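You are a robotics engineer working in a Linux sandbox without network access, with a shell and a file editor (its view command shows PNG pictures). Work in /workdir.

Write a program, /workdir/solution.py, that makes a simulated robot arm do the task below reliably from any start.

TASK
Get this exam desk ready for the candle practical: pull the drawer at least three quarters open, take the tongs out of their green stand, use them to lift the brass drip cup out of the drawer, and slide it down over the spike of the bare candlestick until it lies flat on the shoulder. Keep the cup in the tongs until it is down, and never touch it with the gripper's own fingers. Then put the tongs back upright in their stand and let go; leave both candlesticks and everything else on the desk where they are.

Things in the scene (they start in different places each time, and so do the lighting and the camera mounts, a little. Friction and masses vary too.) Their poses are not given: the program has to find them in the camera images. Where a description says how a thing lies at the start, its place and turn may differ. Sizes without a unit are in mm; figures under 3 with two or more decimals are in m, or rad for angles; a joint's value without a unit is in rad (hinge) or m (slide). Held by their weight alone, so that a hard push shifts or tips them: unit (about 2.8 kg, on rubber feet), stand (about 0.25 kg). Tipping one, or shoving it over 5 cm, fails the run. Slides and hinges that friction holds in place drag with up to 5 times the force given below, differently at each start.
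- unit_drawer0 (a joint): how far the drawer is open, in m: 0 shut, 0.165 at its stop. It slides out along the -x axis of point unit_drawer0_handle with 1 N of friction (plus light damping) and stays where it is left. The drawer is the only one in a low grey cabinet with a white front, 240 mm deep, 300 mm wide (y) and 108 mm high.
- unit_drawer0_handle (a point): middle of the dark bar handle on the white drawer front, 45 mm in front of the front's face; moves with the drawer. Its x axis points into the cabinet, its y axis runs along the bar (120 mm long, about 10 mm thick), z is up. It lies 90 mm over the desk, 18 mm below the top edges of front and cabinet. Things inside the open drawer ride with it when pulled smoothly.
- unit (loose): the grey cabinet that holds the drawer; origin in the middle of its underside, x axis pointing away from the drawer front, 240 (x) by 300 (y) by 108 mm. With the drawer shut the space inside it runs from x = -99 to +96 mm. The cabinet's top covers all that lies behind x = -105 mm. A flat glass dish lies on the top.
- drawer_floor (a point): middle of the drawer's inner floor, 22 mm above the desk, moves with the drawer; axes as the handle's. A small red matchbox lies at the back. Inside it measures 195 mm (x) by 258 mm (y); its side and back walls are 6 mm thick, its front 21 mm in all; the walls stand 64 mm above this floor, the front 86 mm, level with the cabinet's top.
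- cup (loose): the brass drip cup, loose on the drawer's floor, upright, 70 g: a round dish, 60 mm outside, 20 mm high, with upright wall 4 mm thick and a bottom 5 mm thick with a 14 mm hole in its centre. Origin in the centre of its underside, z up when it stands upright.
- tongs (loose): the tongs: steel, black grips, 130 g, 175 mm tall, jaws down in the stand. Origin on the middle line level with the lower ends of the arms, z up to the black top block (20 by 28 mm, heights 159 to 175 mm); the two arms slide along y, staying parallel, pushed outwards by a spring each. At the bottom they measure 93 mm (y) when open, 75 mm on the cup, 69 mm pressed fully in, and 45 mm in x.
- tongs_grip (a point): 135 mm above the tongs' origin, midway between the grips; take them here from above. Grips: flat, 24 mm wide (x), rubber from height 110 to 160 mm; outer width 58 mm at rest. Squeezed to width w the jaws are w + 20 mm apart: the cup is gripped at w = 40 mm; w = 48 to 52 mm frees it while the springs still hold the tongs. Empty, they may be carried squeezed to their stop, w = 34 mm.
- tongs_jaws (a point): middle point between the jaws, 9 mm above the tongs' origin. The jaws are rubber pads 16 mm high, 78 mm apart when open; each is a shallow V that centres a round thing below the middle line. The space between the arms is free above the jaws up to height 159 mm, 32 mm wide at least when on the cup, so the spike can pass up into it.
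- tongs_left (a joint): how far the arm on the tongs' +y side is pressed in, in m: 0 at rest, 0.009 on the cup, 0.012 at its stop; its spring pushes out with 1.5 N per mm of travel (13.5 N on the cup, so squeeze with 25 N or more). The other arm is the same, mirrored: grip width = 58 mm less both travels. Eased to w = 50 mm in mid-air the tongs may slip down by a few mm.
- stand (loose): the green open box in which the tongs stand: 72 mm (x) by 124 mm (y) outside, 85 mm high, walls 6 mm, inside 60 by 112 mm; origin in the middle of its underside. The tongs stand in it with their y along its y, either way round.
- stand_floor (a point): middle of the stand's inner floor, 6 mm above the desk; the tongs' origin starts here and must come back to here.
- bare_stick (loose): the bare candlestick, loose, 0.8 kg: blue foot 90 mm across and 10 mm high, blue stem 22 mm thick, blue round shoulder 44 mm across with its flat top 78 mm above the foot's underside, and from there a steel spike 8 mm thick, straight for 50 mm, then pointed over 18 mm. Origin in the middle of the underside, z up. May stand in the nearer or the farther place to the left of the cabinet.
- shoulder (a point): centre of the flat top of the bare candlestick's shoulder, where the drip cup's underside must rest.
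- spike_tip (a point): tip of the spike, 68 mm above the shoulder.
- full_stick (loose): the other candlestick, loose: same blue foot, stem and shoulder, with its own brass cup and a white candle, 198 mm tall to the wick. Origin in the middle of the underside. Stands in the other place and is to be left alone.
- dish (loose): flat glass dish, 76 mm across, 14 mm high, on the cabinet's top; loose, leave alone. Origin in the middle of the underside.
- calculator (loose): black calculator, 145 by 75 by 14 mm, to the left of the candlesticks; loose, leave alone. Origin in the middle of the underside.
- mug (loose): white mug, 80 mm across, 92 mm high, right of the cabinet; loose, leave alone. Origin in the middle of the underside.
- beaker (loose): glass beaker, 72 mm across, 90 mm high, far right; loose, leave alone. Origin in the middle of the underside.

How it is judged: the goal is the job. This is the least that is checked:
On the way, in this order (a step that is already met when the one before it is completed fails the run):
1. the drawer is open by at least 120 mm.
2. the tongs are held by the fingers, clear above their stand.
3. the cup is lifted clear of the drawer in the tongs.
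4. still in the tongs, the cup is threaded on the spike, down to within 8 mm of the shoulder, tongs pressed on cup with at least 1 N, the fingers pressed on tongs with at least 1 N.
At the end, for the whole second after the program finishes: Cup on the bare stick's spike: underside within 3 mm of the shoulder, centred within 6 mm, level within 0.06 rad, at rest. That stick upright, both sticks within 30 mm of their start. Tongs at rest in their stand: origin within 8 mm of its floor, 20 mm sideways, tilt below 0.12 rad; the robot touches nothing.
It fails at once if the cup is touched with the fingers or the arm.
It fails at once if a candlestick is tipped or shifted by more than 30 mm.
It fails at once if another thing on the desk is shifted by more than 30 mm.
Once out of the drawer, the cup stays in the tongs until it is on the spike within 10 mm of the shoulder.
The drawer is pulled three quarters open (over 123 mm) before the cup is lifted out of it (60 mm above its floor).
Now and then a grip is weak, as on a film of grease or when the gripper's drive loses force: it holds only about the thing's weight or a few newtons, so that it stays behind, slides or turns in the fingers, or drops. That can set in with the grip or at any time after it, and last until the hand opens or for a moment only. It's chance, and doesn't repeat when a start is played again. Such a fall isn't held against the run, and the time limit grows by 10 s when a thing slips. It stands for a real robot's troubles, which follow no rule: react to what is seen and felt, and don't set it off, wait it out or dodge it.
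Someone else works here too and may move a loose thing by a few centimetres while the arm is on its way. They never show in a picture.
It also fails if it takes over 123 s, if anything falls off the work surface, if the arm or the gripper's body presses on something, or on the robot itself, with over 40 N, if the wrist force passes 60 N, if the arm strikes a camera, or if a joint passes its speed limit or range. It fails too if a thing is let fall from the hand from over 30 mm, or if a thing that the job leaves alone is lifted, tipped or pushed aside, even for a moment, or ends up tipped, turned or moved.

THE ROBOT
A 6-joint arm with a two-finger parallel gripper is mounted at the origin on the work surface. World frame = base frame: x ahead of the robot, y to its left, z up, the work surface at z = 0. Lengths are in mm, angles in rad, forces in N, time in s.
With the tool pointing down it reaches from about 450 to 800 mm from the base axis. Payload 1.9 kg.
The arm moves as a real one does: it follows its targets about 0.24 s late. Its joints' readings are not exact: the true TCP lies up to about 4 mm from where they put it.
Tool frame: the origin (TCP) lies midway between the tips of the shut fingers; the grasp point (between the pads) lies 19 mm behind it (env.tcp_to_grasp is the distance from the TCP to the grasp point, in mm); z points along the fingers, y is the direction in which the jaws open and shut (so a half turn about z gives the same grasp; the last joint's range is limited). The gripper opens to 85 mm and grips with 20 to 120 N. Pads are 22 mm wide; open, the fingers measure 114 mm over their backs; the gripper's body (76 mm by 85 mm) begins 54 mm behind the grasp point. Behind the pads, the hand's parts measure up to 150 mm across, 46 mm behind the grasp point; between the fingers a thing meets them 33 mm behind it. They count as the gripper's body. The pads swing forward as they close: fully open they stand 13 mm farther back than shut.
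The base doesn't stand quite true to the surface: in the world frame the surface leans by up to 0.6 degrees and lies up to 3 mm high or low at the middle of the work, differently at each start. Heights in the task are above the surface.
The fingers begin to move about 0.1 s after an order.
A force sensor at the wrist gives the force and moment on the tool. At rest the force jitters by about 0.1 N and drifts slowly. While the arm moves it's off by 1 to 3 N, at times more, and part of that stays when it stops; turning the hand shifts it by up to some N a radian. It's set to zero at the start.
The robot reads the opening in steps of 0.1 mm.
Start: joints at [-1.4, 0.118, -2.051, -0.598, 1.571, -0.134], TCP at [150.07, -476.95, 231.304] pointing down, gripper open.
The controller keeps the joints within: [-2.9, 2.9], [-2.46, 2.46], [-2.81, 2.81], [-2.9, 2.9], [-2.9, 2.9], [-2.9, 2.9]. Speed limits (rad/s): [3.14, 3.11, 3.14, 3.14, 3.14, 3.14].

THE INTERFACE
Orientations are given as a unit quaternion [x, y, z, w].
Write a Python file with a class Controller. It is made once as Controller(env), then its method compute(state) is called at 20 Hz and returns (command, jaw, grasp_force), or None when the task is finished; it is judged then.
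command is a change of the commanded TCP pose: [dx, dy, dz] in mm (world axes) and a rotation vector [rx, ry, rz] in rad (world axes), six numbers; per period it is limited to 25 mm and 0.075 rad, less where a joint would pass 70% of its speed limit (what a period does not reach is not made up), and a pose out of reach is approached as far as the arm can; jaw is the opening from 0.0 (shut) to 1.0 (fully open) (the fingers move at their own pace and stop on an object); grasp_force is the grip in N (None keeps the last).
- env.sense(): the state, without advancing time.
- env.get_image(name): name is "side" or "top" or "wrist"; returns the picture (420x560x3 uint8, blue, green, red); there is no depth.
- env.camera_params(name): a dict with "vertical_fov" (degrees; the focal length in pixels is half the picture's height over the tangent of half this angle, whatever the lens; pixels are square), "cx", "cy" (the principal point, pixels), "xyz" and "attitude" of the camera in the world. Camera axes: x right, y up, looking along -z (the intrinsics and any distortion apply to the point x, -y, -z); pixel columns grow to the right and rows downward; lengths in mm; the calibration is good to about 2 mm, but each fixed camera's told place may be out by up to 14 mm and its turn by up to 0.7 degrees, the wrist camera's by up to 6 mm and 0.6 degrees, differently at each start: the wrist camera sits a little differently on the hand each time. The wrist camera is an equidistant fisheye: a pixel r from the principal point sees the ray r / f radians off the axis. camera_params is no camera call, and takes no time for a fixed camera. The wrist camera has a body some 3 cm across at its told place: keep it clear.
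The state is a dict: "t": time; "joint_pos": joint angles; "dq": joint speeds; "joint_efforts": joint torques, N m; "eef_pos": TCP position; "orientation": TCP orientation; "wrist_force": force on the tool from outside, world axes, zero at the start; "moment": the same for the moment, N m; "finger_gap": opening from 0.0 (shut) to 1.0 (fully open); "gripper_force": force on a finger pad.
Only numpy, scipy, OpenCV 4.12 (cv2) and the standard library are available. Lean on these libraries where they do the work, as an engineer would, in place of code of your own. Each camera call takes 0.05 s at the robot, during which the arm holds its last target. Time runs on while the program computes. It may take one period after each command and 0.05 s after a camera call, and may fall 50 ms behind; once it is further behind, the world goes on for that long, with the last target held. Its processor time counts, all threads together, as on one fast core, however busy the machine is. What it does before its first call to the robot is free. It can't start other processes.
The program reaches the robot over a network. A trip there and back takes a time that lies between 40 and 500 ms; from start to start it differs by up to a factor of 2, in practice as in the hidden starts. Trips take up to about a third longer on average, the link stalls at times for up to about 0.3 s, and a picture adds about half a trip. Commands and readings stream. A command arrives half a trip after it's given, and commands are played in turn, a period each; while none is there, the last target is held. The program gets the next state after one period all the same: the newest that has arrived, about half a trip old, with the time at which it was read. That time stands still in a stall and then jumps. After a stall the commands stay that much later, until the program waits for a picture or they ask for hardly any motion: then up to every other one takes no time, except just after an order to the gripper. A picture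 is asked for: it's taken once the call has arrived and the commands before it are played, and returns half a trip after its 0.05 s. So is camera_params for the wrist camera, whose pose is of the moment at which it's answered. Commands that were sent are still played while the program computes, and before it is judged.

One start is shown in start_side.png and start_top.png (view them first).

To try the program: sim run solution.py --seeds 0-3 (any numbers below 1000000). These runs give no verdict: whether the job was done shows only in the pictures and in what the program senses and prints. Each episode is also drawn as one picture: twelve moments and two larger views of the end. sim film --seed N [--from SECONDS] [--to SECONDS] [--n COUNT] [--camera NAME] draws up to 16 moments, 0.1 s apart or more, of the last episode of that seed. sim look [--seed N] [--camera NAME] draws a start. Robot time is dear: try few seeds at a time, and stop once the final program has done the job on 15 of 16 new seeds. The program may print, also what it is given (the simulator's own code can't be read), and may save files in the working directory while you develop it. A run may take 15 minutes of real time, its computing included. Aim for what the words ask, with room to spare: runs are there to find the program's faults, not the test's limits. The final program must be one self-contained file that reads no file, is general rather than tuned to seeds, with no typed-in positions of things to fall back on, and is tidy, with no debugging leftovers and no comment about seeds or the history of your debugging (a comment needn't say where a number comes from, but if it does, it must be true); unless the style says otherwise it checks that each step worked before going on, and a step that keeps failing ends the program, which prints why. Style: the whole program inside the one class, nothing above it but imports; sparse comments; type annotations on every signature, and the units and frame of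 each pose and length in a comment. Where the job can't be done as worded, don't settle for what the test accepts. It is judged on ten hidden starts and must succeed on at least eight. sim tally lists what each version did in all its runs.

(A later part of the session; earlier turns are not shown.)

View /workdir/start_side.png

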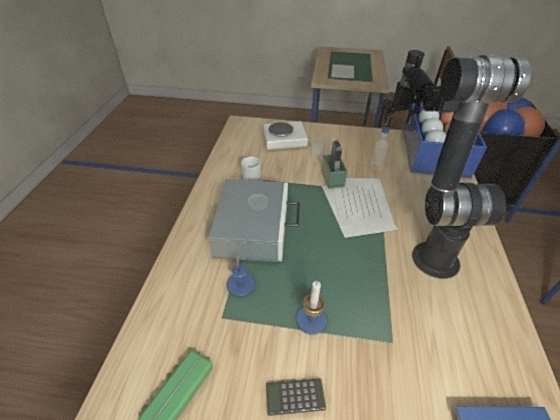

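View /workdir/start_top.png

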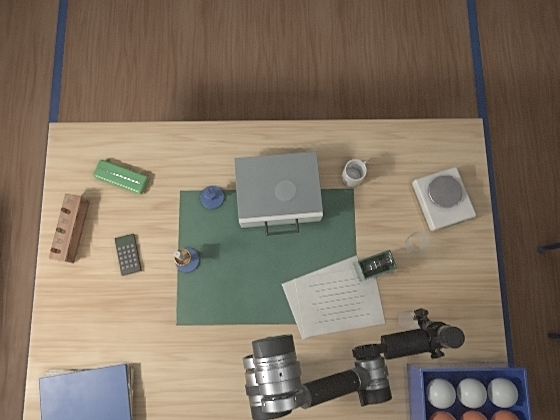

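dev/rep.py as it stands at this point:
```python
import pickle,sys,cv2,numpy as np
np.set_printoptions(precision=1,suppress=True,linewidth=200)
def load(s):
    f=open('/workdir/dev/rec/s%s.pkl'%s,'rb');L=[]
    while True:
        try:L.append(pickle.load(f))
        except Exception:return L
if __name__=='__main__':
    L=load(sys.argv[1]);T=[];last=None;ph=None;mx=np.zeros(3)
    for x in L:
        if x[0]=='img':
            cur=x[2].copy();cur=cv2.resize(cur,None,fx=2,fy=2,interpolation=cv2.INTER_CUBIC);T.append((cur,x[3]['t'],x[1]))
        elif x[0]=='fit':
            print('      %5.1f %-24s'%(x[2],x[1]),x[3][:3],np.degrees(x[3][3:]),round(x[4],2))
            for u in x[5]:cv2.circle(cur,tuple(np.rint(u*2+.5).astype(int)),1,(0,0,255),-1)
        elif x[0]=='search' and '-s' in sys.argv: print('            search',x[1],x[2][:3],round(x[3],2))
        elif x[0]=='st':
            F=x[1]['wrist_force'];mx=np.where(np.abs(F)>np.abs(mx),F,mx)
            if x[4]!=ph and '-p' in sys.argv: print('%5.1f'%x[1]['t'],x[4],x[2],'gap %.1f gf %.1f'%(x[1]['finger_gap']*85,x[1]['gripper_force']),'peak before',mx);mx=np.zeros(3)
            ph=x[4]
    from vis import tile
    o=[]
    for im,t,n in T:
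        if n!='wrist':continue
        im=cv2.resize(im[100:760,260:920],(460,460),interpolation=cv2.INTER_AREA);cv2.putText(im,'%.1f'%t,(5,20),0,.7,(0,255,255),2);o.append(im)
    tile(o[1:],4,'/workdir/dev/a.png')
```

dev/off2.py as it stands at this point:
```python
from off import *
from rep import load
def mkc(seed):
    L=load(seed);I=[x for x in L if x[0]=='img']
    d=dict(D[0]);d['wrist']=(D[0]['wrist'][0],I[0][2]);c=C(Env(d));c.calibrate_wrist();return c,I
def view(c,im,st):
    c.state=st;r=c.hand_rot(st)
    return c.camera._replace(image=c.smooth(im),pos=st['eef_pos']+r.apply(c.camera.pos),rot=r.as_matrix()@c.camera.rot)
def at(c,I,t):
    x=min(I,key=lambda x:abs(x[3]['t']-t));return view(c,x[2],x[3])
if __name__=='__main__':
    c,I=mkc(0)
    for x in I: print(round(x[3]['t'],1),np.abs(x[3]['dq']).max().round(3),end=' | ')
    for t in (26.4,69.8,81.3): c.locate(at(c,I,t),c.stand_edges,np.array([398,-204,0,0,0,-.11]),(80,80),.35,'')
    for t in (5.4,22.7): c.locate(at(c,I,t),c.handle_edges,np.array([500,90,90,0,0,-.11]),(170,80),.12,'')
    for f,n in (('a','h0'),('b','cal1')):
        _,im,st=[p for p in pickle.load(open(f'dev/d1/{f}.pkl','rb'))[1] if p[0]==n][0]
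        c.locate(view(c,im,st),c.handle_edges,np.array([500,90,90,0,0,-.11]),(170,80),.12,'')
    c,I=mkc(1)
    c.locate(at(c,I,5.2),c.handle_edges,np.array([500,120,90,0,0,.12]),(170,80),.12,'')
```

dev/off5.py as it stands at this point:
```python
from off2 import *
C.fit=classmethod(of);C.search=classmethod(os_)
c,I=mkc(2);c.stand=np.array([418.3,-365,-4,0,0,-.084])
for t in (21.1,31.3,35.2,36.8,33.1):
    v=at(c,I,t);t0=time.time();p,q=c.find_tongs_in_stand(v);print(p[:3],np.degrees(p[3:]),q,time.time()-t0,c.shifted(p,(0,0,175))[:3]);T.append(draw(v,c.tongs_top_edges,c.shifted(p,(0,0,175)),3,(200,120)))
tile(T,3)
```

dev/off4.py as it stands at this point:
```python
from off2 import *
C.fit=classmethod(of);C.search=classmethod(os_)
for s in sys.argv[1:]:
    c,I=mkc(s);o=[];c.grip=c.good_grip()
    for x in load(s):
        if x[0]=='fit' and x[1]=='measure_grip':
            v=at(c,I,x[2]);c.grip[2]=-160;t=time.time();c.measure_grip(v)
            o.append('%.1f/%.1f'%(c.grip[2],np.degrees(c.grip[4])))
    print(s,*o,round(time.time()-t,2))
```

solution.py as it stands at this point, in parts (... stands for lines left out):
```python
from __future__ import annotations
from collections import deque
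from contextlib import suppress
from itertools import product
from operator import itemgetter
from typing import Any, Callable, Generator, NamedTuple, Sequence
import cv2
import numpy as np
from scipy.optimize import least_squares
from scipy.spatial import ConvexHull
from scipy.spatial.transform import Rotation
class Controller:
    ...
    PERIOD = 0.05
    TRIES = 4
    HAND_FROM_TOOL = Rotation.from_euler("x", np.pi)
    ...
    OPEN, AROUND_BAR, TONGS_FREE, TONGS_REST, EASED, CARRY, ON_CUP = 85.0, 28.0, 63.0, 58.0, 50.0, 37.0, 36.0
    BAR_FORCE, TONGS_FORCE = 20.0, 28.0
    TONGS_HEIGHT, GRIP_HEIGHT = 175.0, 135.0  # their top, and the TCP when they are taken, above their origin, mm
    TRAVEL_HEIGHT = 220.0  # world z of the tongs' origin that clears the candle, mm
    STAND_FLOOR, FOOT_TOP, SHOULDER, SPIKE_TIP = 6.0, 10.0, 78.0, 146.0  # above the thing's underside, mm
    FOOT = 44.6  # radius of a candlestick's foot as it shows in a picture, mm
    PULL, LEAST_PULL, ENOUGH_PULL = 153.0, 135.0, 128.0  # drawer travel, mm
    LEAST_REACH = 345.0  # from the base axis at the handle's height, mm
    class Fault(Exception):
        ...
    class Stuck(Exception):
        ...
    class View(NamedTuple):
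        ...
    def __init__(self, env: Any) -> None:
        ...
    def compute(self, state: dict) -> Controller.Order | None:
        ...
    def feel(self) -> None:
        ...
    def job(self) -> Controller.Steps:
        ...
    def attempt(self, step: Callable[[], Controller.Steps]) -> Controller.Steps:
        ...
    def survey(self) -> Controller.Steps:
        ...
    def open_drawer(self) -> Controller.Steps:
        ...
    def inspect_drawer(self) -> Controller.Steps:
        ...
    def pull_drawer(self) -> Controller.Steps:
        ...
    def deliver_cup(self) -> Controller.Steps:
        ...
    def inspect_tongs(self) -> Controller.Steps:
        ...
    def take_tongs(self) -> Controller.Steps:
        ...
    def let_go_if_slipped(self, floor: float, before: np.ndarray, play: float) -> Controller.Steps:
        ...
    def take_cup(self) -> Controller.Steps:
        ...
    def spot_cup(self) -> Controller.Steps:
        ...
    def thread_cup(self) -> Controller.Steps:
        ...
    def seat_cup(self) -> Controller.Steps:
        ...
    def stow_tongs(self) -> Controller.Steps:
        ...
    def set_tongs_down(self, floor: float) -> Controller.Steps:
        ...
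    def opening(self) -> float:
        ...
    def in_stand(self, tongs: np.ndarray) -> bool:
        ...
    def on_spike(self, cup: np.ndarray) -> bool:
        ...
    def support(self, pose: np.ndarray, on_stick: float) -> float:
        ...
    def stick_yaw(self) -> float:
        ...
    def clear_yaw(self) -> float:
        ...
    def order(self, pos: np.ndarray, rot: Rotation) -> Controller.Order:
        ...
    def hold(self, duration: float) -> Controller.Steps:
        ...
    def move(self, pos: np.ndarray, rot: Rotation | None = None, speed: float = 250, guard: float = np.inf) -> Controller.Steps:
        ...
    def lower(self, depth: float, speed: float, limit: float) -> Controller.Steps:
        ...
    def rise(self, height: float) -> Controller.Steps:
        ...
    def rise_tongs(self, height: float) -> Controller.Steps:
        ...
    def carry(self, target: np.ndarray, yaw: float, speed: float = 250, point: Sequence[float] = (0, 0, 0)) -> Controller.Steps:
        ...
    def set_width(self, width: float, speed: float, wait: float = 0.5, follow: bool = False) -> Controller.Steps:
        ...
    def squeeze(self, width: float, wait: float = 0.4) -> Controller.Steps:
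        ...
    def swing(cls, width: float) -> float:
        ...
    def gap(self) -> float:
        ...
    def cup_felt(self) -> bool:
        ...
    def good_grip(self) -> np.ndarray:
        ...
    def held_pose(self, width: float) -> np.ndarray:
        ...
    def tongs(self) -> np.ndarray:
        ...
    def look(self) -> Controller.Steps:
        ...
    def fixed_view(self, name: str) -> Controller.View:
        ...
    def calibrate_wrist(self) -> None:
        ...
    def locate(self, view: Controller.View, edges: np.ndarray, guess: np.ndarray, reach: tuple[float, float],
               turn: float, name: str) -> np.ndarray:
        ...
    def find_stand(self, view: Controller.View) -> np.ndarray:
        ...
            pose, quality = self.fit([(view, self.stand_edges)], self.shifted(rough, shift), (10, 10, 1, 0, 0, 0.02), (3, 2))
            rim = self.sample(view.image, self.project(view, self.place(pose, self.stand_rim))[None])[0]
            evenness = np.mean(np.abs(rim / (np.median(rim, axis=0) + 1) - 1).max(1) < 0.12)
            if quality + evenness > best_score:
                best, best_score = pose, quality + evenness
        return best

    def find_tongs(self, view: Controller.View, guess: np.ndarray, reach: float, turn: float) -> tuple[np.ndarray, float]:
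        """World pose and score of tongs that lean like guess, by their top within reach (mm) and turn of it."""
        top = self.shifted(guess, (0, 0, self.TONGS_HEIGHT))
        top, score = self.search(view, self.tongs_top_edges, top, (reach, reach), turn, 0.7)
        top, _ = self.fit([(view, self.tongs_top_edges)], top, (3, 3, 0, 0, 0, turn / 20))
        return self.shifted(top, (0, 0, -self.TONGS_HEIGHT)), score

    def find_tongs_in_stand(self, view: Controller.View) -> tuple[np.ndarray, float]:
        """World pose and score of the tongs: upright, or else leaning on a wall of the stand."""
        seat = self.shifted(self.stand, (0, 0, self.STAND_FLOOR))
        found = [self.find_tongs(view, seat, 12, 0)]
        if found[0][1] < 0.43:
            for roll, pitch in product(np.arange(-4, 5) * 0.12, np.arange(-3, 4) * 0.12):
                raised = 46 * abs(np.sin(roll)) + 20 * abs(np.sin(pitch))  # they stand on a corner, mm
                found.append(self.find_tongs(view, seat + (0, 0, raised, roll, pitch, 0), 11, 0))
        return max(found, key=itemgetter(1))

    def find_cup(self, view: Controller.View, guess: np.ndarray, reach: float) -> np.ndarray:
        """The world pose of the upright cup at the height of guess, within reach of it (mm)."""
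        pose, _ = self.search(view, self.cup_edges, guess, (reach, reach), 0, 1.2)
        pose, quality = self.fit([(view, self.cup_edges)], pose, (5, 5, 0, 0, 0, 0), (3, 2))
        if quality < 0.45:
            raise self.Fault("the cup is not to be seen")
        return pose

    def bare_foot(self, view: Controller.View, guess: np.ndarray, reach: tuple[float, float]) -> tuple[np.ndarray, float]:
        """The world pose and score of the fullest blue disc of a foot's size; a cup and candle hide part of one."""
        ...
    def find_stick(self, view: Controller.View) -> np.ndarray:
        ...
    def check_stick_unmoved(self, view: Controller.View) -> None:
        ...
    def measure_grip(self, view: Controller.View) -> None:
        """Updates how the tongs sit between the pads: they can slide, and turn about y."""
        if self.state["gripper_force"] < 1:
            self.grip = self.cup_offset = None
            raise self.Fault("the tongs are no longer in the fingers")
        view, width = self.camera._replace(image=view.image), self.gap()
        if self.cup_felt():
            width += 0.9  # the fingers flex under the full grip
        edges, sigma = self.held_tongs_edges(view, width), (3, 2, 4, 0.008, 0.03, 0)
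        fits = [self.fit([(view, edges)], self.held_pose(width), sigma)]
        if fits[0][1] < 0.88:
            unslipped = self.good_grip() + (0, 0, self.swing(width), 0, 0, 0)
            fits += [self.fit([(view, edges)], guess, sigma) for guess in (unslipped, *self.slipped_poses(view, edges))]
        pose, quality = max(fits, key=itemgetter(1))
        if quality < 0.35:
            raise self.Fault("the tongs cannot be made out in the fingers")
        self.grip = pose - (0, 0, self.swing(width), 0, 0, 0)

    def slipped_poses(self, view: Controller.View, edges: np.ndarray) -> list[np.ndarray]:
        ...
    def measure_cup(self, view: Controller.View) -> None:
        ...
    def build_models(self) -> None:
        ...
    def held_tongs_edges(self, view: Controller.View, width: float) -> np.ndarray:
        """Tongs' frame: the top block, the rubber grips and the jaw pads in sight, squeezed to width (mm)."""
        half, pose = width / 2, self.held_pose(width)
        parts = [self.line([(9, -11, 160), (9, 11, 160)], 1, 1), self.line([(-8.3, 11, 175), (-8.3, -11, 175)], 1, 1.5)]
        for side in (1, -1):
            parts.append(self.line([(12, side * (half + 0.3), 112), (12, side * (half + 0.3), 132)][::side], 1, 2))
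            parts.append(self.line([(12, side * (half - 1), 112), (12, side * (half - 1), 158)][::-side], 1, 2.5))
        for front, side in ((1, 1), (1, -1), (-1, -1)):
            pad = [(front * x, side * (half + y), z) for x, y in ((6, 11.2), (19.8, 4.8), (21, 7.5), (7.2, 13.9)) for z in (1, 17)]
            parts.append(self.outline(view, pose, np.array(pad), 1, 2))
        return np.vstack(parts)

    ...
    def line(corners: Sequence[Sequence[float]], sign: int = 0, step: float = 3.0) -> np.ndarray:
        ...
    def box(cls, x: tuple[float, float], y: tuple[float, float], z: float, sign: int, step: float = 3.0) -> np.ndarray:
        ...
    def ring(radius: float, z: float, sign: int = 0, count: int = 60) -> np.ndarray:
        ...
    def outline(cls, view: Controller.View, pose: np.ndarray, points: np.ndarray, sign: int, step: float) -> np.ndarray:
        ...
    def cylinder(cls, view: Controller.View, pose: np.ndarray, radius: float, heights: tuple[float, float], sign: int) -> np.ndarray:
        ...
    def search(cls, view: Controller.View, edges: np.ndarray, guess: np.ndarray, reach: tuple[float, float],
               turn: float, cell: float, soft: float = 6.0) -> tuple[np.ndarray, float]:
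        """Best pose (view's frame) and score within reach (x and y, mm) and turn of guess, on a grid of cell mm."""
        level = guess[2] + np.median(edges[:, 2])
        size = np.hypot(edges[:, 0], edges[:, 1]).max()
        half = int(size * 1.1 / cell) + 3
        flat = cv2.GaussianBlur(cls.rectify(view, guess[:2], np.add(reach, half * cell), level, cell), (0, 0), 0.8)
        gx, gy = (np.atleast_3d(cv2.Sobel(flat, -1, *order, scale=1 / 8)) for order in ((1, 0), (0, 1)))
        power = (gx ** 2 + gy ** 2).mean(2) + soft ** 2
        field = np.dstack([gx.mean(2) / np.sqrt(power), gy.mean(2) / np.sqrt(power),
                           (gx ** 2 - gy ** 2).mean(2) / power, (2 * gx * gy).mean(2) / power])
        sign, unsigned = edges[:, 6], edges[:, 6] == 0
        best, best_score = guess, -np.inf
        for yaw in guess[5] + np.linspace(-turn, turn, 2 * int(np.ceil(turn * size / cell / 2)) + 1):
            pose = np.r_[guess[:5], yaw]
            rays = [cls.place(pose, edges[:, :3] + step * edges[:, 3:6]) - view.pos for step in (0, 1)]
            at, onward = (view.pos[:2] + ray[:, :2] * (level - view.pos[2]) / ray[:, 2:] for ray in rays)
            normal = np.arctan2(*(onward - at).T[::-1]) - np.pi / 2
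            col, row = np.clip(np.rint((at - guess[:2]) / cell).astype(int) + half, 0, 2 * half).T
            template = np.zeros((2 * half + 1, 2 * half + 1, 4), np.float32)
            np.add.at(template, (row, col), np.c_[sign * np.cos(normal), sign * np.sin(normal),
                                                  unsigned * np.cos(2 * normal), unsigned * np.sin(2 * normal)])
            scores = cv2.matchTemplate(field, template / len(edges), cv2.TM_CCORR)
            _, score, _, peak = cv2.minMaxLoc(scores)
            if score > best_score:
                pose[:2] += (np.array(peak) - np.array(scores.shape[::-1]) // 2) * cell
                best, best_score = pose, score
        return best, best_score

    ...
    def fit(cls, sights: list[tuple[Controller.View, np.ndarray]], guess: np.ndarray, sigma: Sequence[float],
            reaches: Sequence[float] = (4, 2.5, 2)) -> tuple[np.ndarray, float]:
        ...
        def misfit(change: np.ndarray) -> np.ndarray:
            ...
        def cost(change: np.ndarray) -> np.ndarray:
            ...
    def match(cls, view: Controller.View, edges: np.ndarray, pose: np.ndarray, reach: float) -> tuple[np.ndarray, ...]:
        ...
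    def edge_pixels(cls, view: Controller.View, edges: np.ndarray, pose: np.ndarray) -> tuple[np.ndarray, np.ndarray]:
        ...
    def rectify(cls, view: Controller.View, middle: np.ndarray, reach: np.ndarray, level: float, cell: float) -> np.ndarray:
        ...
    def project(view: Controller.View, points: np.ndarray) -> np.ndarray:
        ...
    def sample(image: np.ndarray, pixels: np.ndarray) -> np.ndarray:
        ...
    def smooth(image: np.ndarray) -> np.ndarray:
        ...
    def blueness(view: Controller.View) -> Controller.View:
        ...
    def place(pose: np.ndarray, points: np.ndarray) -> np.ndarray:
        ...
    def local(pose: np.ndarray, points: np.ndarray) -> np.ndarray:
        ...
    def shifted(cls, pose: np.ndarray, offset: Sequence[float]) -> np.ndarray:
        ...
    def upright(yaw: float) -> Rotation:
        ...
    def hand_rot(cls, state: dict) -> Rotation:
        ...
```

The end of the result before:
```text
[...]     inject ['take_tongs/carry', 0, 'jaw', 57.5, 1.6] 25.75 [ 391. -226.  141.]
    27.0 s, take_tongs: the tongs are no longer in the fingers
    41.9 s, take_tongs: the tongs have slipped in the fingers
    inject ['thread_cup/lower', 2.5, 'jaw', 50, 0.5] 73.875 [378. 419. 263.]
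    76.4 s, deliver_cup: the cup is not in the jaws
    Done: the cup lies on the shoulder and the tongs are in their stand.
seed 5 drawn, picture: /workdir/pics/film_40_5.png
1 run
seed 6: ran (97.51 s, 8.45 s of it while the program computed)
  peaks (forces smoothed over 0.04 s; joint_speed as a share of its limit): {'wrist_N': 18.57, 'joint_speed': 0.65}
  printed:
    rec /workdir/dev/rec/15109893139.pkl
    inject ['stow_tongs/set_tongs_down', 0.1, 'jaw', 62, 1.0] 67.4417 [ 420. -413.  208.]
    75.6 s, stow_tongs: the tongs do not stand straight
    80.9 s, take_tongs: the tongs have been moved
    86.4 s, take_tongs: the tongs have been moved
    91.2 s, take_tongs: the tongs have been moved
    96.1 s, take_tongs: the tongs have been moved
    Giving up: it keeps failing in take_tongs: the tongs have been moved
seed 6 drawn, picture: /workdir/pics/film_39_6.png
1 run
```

```bash
cd /workdir; for s in 2 6 5; do echo == $s; python3 dev/rep.py $s -s | grep -E "find_tongs|measure_grip" | awk '/search find_tongs/{n++; l=$0; if($NF>.38)print; next} /find_tongs/{last=$0;next} {print}' | awk -v s=$s '(s==5&&NR<34)||s!=5' | tail -34 | grep -v "0\.[2-4][0-9]*$ x" | cut -c1-100 | (if [ $s = 5 ]; then cat; else tail -9; fi); cp dev/a.png dev/a$s.png; done; python3 -c "
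import cv2,numpy as np
a=cv2.imread('dev/a2.png')[460:1380];b=cv2.imread('dev/a6.png')[-920-460:-460];c=cv2.imread('dev/a5.png')[460:1380]
cv2.imwrite('dev/a.png',cv2.resize(np.vstack([a,b,c]),None,fx=.8,fy=.8,interpolation=cv2.INTER_AREA))"
```

View /workdir/dev/a.png

```text
== 2
       27.3 measure_grip             [  -9.1    1.6 -168.7] [0.6 3.1 0. ] 0.38
       27.3 measure_grip             [ -24.5    1.  -149.9] [0.4 9.9 0. ] 0.37
       27.3 measure_grip             [  -0.6   -0.2 -137.7] [-0. -0.  0.] 0.76
       27.3 measure_grip             [  -0.6   -0.2 -137.7] [-0. -0.  0.] 0.76
            search find_tongs [ 415.7 -434.7  181.7] 0.46
            search find_tongs [ 424.3 -351.   180.7] 0.43
            search find_tongs [ 415.9 -435.4  181.4] 0.46
            search find_tongs [ 424.7 -350.5  180.2] 0.46
            search find_tongs [ 414.4 -433.5  181. ] 0.46
== 6
            search find_tongs [ 444.6 -494.3  187.7] 0.46
            search find_tongs [ 445.4 -497.2  184.2] 0.4
            search find_tongs [ 417.4 -415.1  186.7] 0.42
            search find_tongs [ 424.  -413.2  187.8] 0.41
            search find_tongs [ 443.2 -494.7  187.4] 0.44
            search find_tongs [ 424.7 -412.5  186.8] 0.43
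            search find_tongs [ 425.  -412.6  188. ] 0.41
            search find_tongs [ 443.6 -494.8  187.6] 0.46
            search find_tongs [ 444.4 -497.   184. ] 0.39
== 5
            search find_tongs [ 390.9 -227.   177.1] 0.53
            search find_tongs [ 393.4 -225.7  177.1] 0.49
            search find_tongs [ 389.4 -226.3  177. ] 0.62
            search find_tongs [ 390.1 -226.3  177. ] 0.49
       35.0 measure_grip             [  -0.3    0.8 -137.3] [-0.4  0.1  0. ] 0.67
       35.0 measure_grip             [  -0.3    0.8 -137.3] [-0.4  0.1  0. ] 0.67
       35.0 measure_grip             [  -0.2    0.3 -163.1] [-0.4  1.7  0. ] 0.39
       35.0 measure_grip             [   1.6    0.5 -151.1] [ 0.6 -2.9  0. ] 0.47
       35.0 measure_grip             [  -0.3    0.8 -137.4] [-0.4  0.1  0. ] 0.67
       35.0 measure_grip             [  -0.2    1.  -137. ] [1.  0.1 0. ] 0.66
       36.6 measure_grip             [   0.     0.4 -136.1] [-1.   0.2  0. ] 0.52
       36.6 measure_grip             [  -0.3    0.4 -136.9] [-0.1  0.2  0. ] 0.49
       36.6 measure_grip             [  -6.3    1.6 -179.4] [ 0.9 -0.7  0. ] 0.38
       36.6 measure_grip             [ -11.8   -0.1 -156.5] [-1.1  4.4  0. ] 0.43
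       36.6 measure_grip             [  -9.1    2.5 -133.8] [-0.2  3.8  0. ] 0.54
       36.6 measure_grip             [  -9.3    2.3 -133.7] [-0.2  3.8  0. ] 0.53
            search find_tongs [ 390.3 -229.3  177.6] 0.57
            search find_tongs [ 392.5 -228.7  177.6] 0.47
       49.9 measure_grip             [  -0.4    0.8 -138.3] [-0.4 -0.   0. ] 0.67
       49.9 measure_grip             [  -0.4    0.8 -138.3] [-0.4 -0.   0. ] 0.67
       49.9 measure_grip             [  -1.5    1.2 -163.4] [-0.1  2.2  0. ] 0.4
       49.9 measure_grip             [   1.2    0.7 -149.5] [ 0.6 -2.4  0. ] 0.5
       49.9 measure_grip             [  -0.4    0.8 -138.5] [-0.4 -0.1  0. ] 0.66
       49.9 measure_grip             [  -0.4    1.  -138.6] [ 1.3 -0.1  0. ] 0.64
       51.6 measure_grip             [  -0.5    0.3 -137.8] [-0.9  0.2  0. ] 0.53
       51.6 measure_grip             [  -0.5    0.4 -137.9] [-0.1  0.1  0. ] 0.52
       51.6 measure_grip             [  -6.2    1.8 -175.1] [-0.3 -0.2  0. ] 0.39
       51.6 measure_grip             [ -12.7    0.6 -144.8] [-0.6  6.2  0. ] 0.43
       51.6 measure_grip             [  -9.6    2.2 -135.2] [-0.1  3.7  0. ] 0.52
       51.6 measure_grip             [  -9.6    2.3 -135.2] [-0.1  3.8  0. ] 0.5
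       54.7 measure_grip             [  -0.6    0.8 -139.3] [-0.6 -0.2  0. ] 0.73
       54.7 measure_grip             [  -0.6    0.9 -139. ] [ 0.4 -0.1  0. ] 0.93
       54.7 measure_grip             [   0.2   -0.5 -166.6] [-1.5  1.5  0. ] 0.47
```

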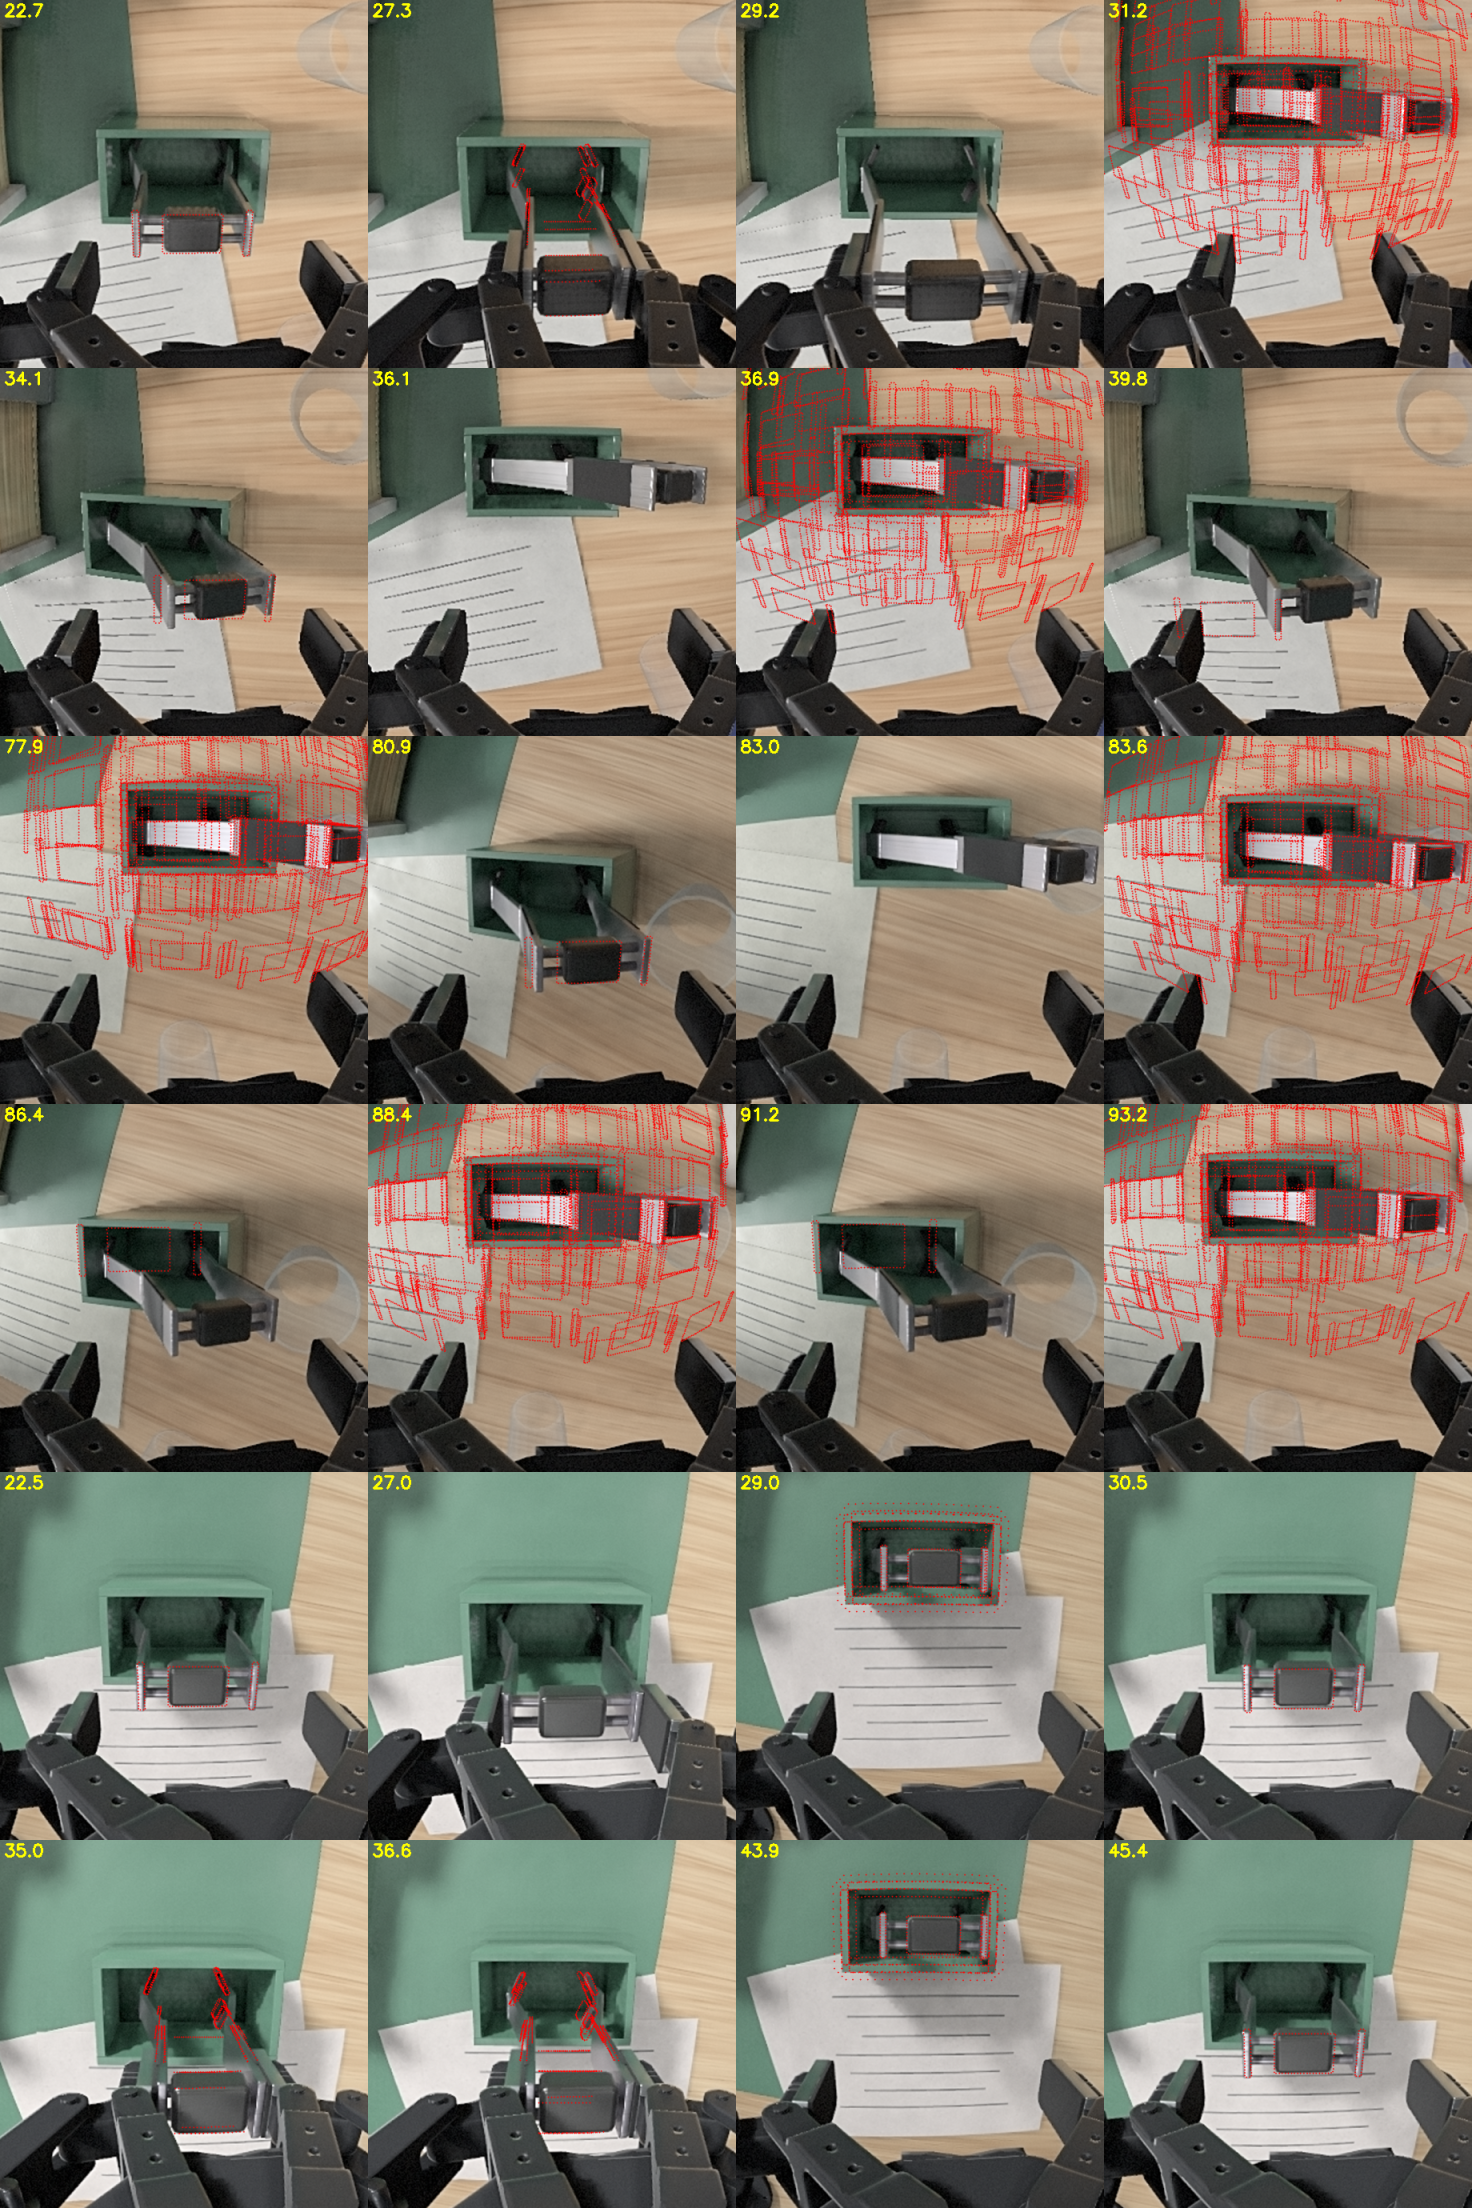

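```bash
cd /workdir; cat > dev/off5.py <<'E'
from off2 import *
C.fit=classmethod(of);C.search=classmethod(os_)
def ext(c,v,p):
    side=np.sign(c.local(p,v.pos)[1])
    return np.vstack([c.tongs_top_edges,c.box((-12,12),(0,1),0,0)[:0],c.line([(12,side*29,0),(12,side*29,-65),(-12,side*29,-65),(-12,side*29,0)],0,1.5),c.line([(12,side*29,-15),(-12,side*29,-15)],0,1.5)])
for s,ts,st in ((2,(31.2,34.1,36.9,39.8),[418.3,-365,-4,0,0,-.084]),(6,(77.9,80.9,83.6,86.4),None)):
    c,I=mkc(s);c.stand=np.array(st) if st else [x for x in load(s) if x[0]=='fit' and 'the stand' in x[1]][-1][3]
    for t,t2 in (ts[:2],ts[2:]):
        v=at(c,I,t);p,q=c.find_tongs_in_stand(v);p=c.shifted(p,(0,0,175));e=ext(c,v,p);print(p[:3],np.degrees(p[3:]))
        best=None
        for d in (-8,0,8,16,24):
          for dr in (0,.1,-.1):
            g=p.copy();g[:3]+=d*(p[:3]-v.pos)/np.linalg.norm(p[:3]-v.pos);g[3]+=dr
            r,q=c.fit([(v,e)],g,(5,5,5,.08,.08,.08),(6,3,2))
            if best is None or q>best[1]:best=(r,q)
        p,q=best;print('  ->',p[:3],np.degrees(p[3:]),q,c.shifted(p,(0,0,-175))[:3])
        T.append(draw(v,e,p,2,(220,140)));T.append(draw(at(c,I,t2),e,p,2,(220,140)))
tile(T,4)
E
python3 dev/off5.py
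cat > dev/off4.py <<'E'
from off2 import *
C.fit=classmethod(of);C.search=classmethod(os_)
for s in sys.argv[1:]:
    c,I=mkc(s);o=[];c.grip=c.good_grip();seen=set()
    for x in load(s):
        if x[0]=='fit' and x[1]=='measure_grip' and x[2] not in seen:
            seen.add(x[2]);v=at(c,I,x[2]);w=c.gap()+.9*c.cup_felt();vv=c.camera._replace(image=v.image);e=c.held_tongs_edges(vv,w);sg=(3,2,4,.008,.03,0);r=''
            for mode in (0,1):
                ee=e.copy()
                if mode: ee[ee[:,2]<20,6]=0
                p,q=c.fit([(vv,ee)],c.held_pose(w),sg);F=[c.fit([(vv,ee)],g,sg) for g in c.slipped_poses(vv,e)]
                r+='%.2f-%.2f(%.1f,%.1f) '%(q,max([b for a,b in F if np.abs(a-p)[:3].max()>3]+[0]),p[2],np.degrees(p[4]))
                if s=='5' and len(seen)==2:T.append(draw(vv,ee[::2],p,4,(170,200),im=255*(vv.image/255)**.7))
            if len(seen)<3 or q<.75:o.append(r+'|')
    print(s,*o)
tile(T,2,'dev/b.png')
E
python3 dev/off4.py 1 5 6 7 8 9 10 11 12
```

View /workdir/dev/a.png

View /workdir/dev/b.png

```text
[ 415.7 -434.4  182. ] [20.6  0.  -4.8]
  -> [ 415.9 -433.7  183. ] [23.6  2.4 -4.7] 0.6377952755905512 [ 415.  -363.3   22.7]
[ 416.  -434.4  182. ] [20.6  0.  -4.8]
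  -> [ 416.2 -434.   183.7] [19.5  2.3 -4.9] 0.6338582677165354 [ 414.6 -375.2   18.9]
[ 444.5 -495.7  184.1] [27.5  0.  17.3]
  -> [ 446.3 -505.8  172.2] [33.6  0.7 18.1] 0.7322834645669292 [ 414.5 -414.4   26.4]
[ 445.  -494.8  187.6] [20.6  0.  17.3]
  -> [ 444.5 -497.8  178.9] [23.   2.8 17.7] 0.6338582677165354 [ 416.2 -435.    18.1]
1 0.79-0.37(-138.7,0.8) 0.84-0.41(-138.8,0.6) | 0.68-0.39(-138.8,0.6) 0.81-0.42(-138.8,0.8) |
5 0.67-0.47(-137.2,0.1) 0.67-0.51(-137.3,0.1) | 0.49-0.49(-137.0,0.2) 0.57-0.48(-137.0,0.2) | 0.66-0.49(-138.4,-0.0) 0.70-0.54(-138.5,-0.0) | 0.52-0.51(-137.9,0.1) 0.59-0.54(-138.0,0.2) | 0.69-0.58(-138.8,0.1) 0.68-0.64(-139.7,-1.4) | 0.61-0.47(-137.3,0.2) 0.67-0.55(-137.1,0.3) |
6 0.80-0.53(-138.1,0.7) 0.83-0.39(-138.3,0.8) | 0.86-0.43(-138.1,0.8) 0.85-0.64(-138.2,0.9) | 0.74-0.39(-137.9,1.2) 0.71-0.45(-138.1,1.0) |
7 0.77-0.53(-138.0,0.0) 0.78-0.61(-138.0,0.2) | 0.95-0.61(-138.1,0.1) 0.96-0.69(-138.1,0.1) |
8 0.79-0.52(-137.8,0.6) 0.85-0.57(-137.9,0.7) | 0.94-0.48(-138.3,0.5) 0.94-0.68(-138.3,0.5) |
9 0.75-0.53(-138.0,0.3) 0.81-0.55(-138.1,0.2) | 0.96-0.68(-138.3,0.2) 0.96-0.69(-138.3,0.2) | 0.72-0.71(-138.8,0.1) 0.74-0.60(-138.8,0.2) |
10 0.91-0.74(-137.8,0.7) 0.90-0.70(-137.8,0.7) | 0.94-0.49(-137.9,0.5) 0.95-0.55(-137.8,0.5) |
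11 0.71-0.59(-137.4,0.1) 0.81-0.61(-137.6,0.1) | 0.97-0.69(-137.7,0.1) 0.97-0.72(-137.7,0.1) |
12 0.82-0.57(-138.1,-0.3) 0.74-0.59(-138.2,-0.0) | 0.89-0.45(-138.3,-0.2) 0.89-0.52(-138.3,-0.2) | 0.82-0.54(-137.6,-0.4) 0.62-0.56(-140.3,-0.0) | 0.70-0.50(-137.0,-0.0) 0.74-0.52(-137.1,-0.1) | 0.74-0.56(-137.6,-0.4) 0.75-0.64(-137.9,-0.6) | 0.58-0.41(-139.2,-0.5) 0.63-0.48(-139.2,-0.0) |
```

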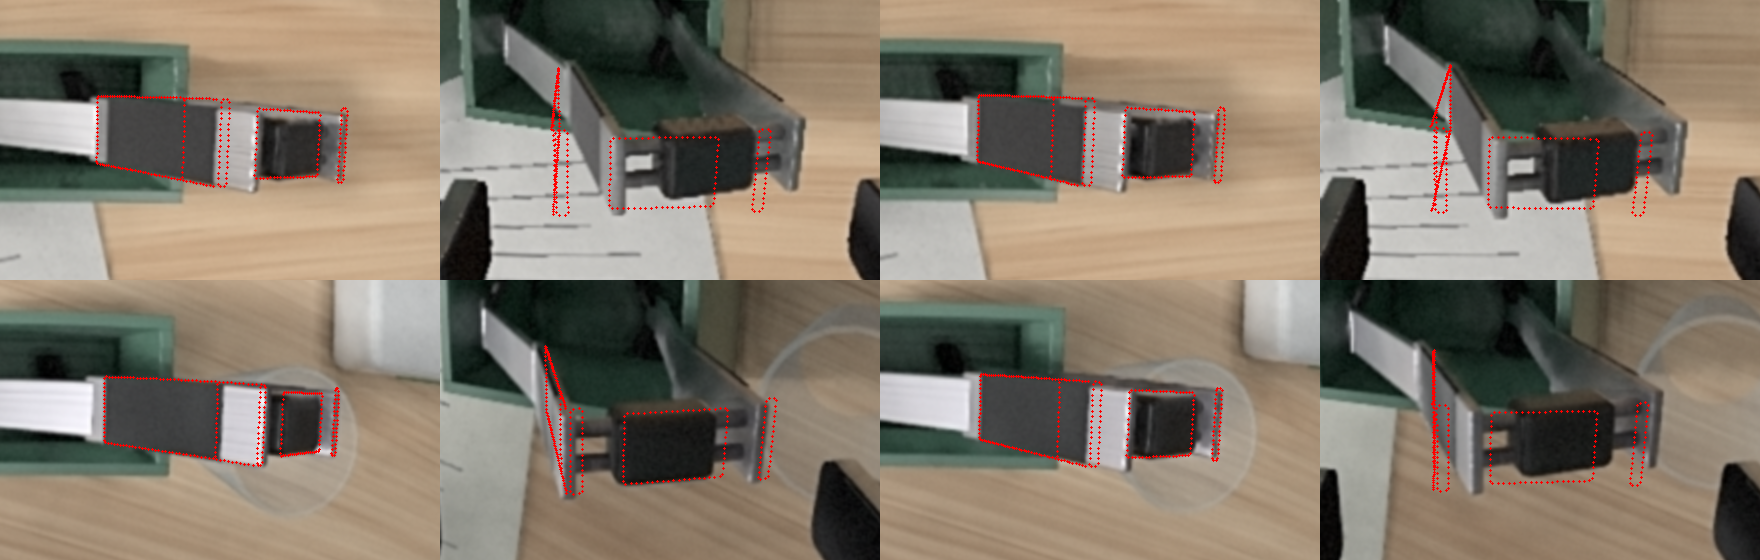

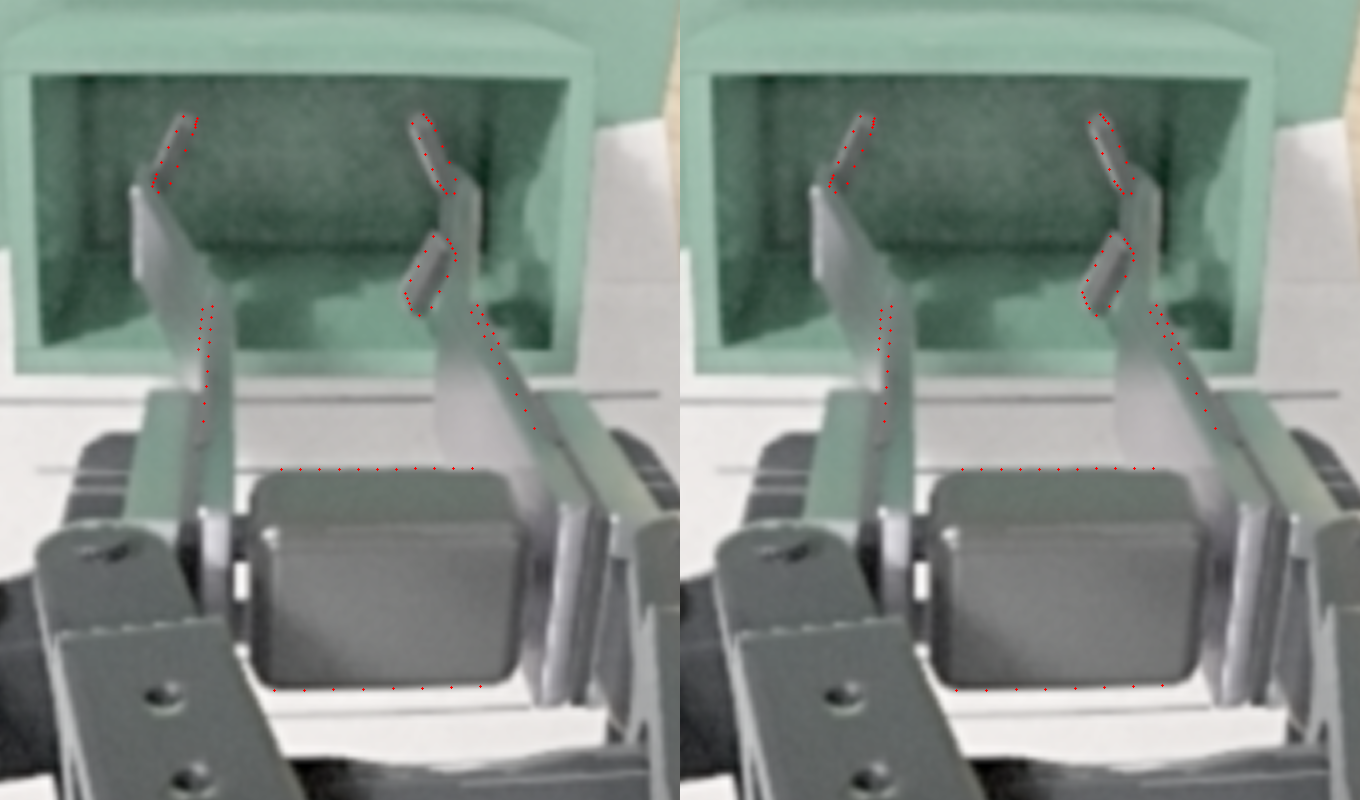

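```bash
cd /workdir; python3 - <<'E'
s=open('solution.py').read()
def rep(a,b):
    global s
    assert a in s,a
    s=s.replace(a,b)
rep("self.line([(9, -11, 160), (9, 11, 160)], 1, 1), self.line([(-8.3, 11, 175), (-8.3, -11, 175)], 1, 1.5)","self.line([(9, -11, 160), (9, 11, 160)], 1, 0.5), self.line([(-8.3, 11, 175), (-8.3, -11, 175)], 1, 0.7)")
rep("""        fits = [self.fit([(view, edges)], self.held_pose(width), sigma)]
        if fits[0][1] < 0.88:
            unslipped = self.good_grip() + (0, 0, self.swing(width), 0, 0, 0)
            fits += [self.fit([(view, edges)], guess, sigma) for guess in (unslipped, *self.slipped_poses(view, edges))]
        pose, quality = max(fits, key=itemgetter(1))
""","""        pose, quality = self.fit([(view, edges)], self.held_pose(width), sigma)
        if quality < 0.85:
            unslipped = self.good_grip() + (0, 0, self.swing(width), 0, 0, 0)
            others = [self.fit([(view, edges)], guess, sigma) for guess in (unslipped, *self.slipped_poses(view, edges))]
            other, other_quality = max(others, key=itemgetter(1))
            if other_quality > quality + 0.1:
                pose, quality = other, other_quality
""")
a=s.index("    def find_tongs(");b=s.index("    def find_cup")
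s=s[:a]+'''    def find_tongs(self, view: Controller.View, guess: np.ndarray, reach: float, turn: float) -> tuple[np.ndarray, float]:
        """World pose and score of tongs that lean like guess, by their top within reach (mm) and turn of it."""
        top, edges = self.shifted(guess, (0, 0, self.TONGS_HEIGHT)), self.tongs_top_edges
        sideways = self.local(top, view.pos)[1]
        if abs(sideways) > 60:  # a grip's face is in sight
            corners = [(x, np.sign(sideways) * 29, z) for x, z in ((12, -15), (12, -65), (-12, -65), (-12, -15), (12, -15))]
            edges = np.vstack([edges, self.line(corners[::-int(np.sign(sideways))], 1, 1.5)])
        top, score = self.search(view, edges, top, (reach, reach), turn, 0.7)
        top, _ = self.fit([(view, edges)], top, (3, 3, 0, 0, 0, turn / 20))
        return self.shifted(top, (0, 0, -self.TONGS_HEIGHT)), score

    def find_tongs_in_stand(self, view: Controller.View) -> tuple[np.ndarray, float]:
        """World pose and score of the tongs: upright, or else leaning on a wall of the stand."""
        seat = self.shifted(self.stand, (0, 0, self.STAND_FLOOR))
        found = [self.find_tongs(view, seat, 12, 0)]
        if found[0][1] < 0.43:
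            for roll, pitch in product(np.arange(-8, 9) * 0.08, np.arange(-2, 3) * 0.12):
                raised = 46 * abs(np.sin(roll)) + 20 * abs(np.sin(pitch))  # they stand on a corner, mm
                found.append(self.find_tongs(view, seat + (0, 0, raised, roll, pitch, 0), 11, 0))
        return max(found, key=itemgetter(1))

'''+s[b:]
rep("""        level = guess[2] + np.median(edges[:, 2])
        size = np.hypot(edges[:, 0], edges[:, 1]).max()
        half = int(size * 1.1 / cell) + 3
""","""        def on_level(points: np.ndarray) -> np.ndarray:
            ray = points - view.pos
            return view.pos[:2] + ray[:, :2] * (level - view.pos[2]) / ray[:, 2:] - guess[:2]

        level = guess[2] + np.median(edges[:, 2])
        size = np.hypot(*on_level(cls.place(guess, edges[:, :3])).T).max()
        half = int(size / cell) + 3
""")
rep("""            rays = [cls.place(pose, edges[:, :3] + step * edges[:, 3:6]) - view.pos for step in (0, 1)]
            at, onward = (view.pos[:2] + ray[:, :2] * (level - view.pos[2]) / ray[:, 2:] for ray in rays)
""","""            at, onward = (on_level(cls.place(pose, edges[:, :3] + step * edges[:, 3:6])) for step in (0, 1))
""")
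rep("np.rint((at - guess[:2]) / cell)","np.rint(at / cell)")
rep('''on a grid of cell mm."""
''','''on a grid of cell mm."""

''')
open('solution.py','w').write(s)
E
cat > dev/off5.py <<'E'
from off2 import *
C.fit=classmethod(of);C.search=classmethod(os_)
for s,ts,st in ((2,(31.2,34.1,36.9,39.8),[418.3,-365,-4,0,0,-.084]),(6,(77.9,80.9,83.6,86.4),None)):
    c,I=mkc(s);c.stand=np.array(st) if st else [x for x in load(s) if x[0]=='fit' and 'the stand' in x[1]][-1][3]
    for t,t2 in (ts[:2],ts[2:]):
        v=at(c,I,t);t0=time.time();p0,q=c.find_tongs_in_stand(v);p=c.shifted(p0,(0,0,175));e=c.tongs_top_edges;print(p[:3],np.degrees(p[3:]),q,time.time()-t0)
        p2,q=c.find_tongs(at(c,I,t2),p0,45,0);print('   2nd',p2-p0,q)
        T.append(draw(v,e,p,2,(220,140)));T.append(draw(at(c,I,t2),e,p,2,(220,140)))
tile(T,4)
E
python3 dev/off5.py; sed -i 's/for mode in (0,1)/for mode in (0,)/' dev/off4.py; python3 dev/off4.py 1 5 6 7 8 9 10 11 12
```

View /workdir/dev/a.png

```text
[ 424.4 -350.   180.1] [-4.6  0.  -4.8] 0.39442798495292664 1.6702687740325928
   2nd [ -7.6 -26.7   0.    0.    0.    0. ] 0.20661771297454834
[ 424.3 -351.8  180.1] [-4.6  0.  -4.8] 0.44930195808410645 1.6637015342712402
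   2nd [ -8.1 -28.7   0.    0.    0.    0. ] 0.1987999528646469
[ 423.2 -405.4  187.7] [-9.2  0.  17.3] 0.36257433891296387 1.6351120471954346
   2nd [-23.6  -1.5   0.    0.    0.    0. ] 0.1479521095752716
[ 421.6 -414.9  185.7] [-4.6  0.  17.3] 0.422357439994812 1.698700189590454
   2nd [ 28.4 -39.    0.    0.    0.    0. ] 0.17735713720321655
1 0.83-0.38(-138.7,0.8) | 0.73-0.45(-138.9,0.5) | 0.74-0.38(-139.0,0.6) |
5 0.70-0.49(-137.4,0.0) | 0.55-0.54(-136.2,0.3) | 0.71-0.51(-138.7,-0.1) | 0.59-0.55(-137.8,0.2) | 0.73-0.64(-138.7,0.1) | 0.68-0.48(-137.0,0.3) |
6 0.84-0.54(-138.5,0.7) | 0.88-0.39(-138.4,0.8) |
7 0.80-0.33(-138.1,-0.0) | 0.95-0.61(-138.4,0.0) | 0.73-0.98(-133.6,-0.2) | 0.65-0.88(-133.5,0.6) |
8 0.84-0.61(-137.8,0.6) | 0.95-0.64(-138.4,0.4) |
9 0.79-0.64(-138.1,0.3) | 0.97-0.65(-138.4,0.2) |
10 0.92-0.46(-138.0,0.7) | 0.95-0.52(-138.0,0.5) |
11 0.76-0.67(-137.6,0.1) | 0.97-0.41(-137.9,0.0) |
12 0.85-0.57(-138.1,-0.3) | 0.84-0.56(-138.4,-0.2) | 0.72-0.44(-137.5,-0.1) | 0.48-0.43(-140.0,-0.5) |
```

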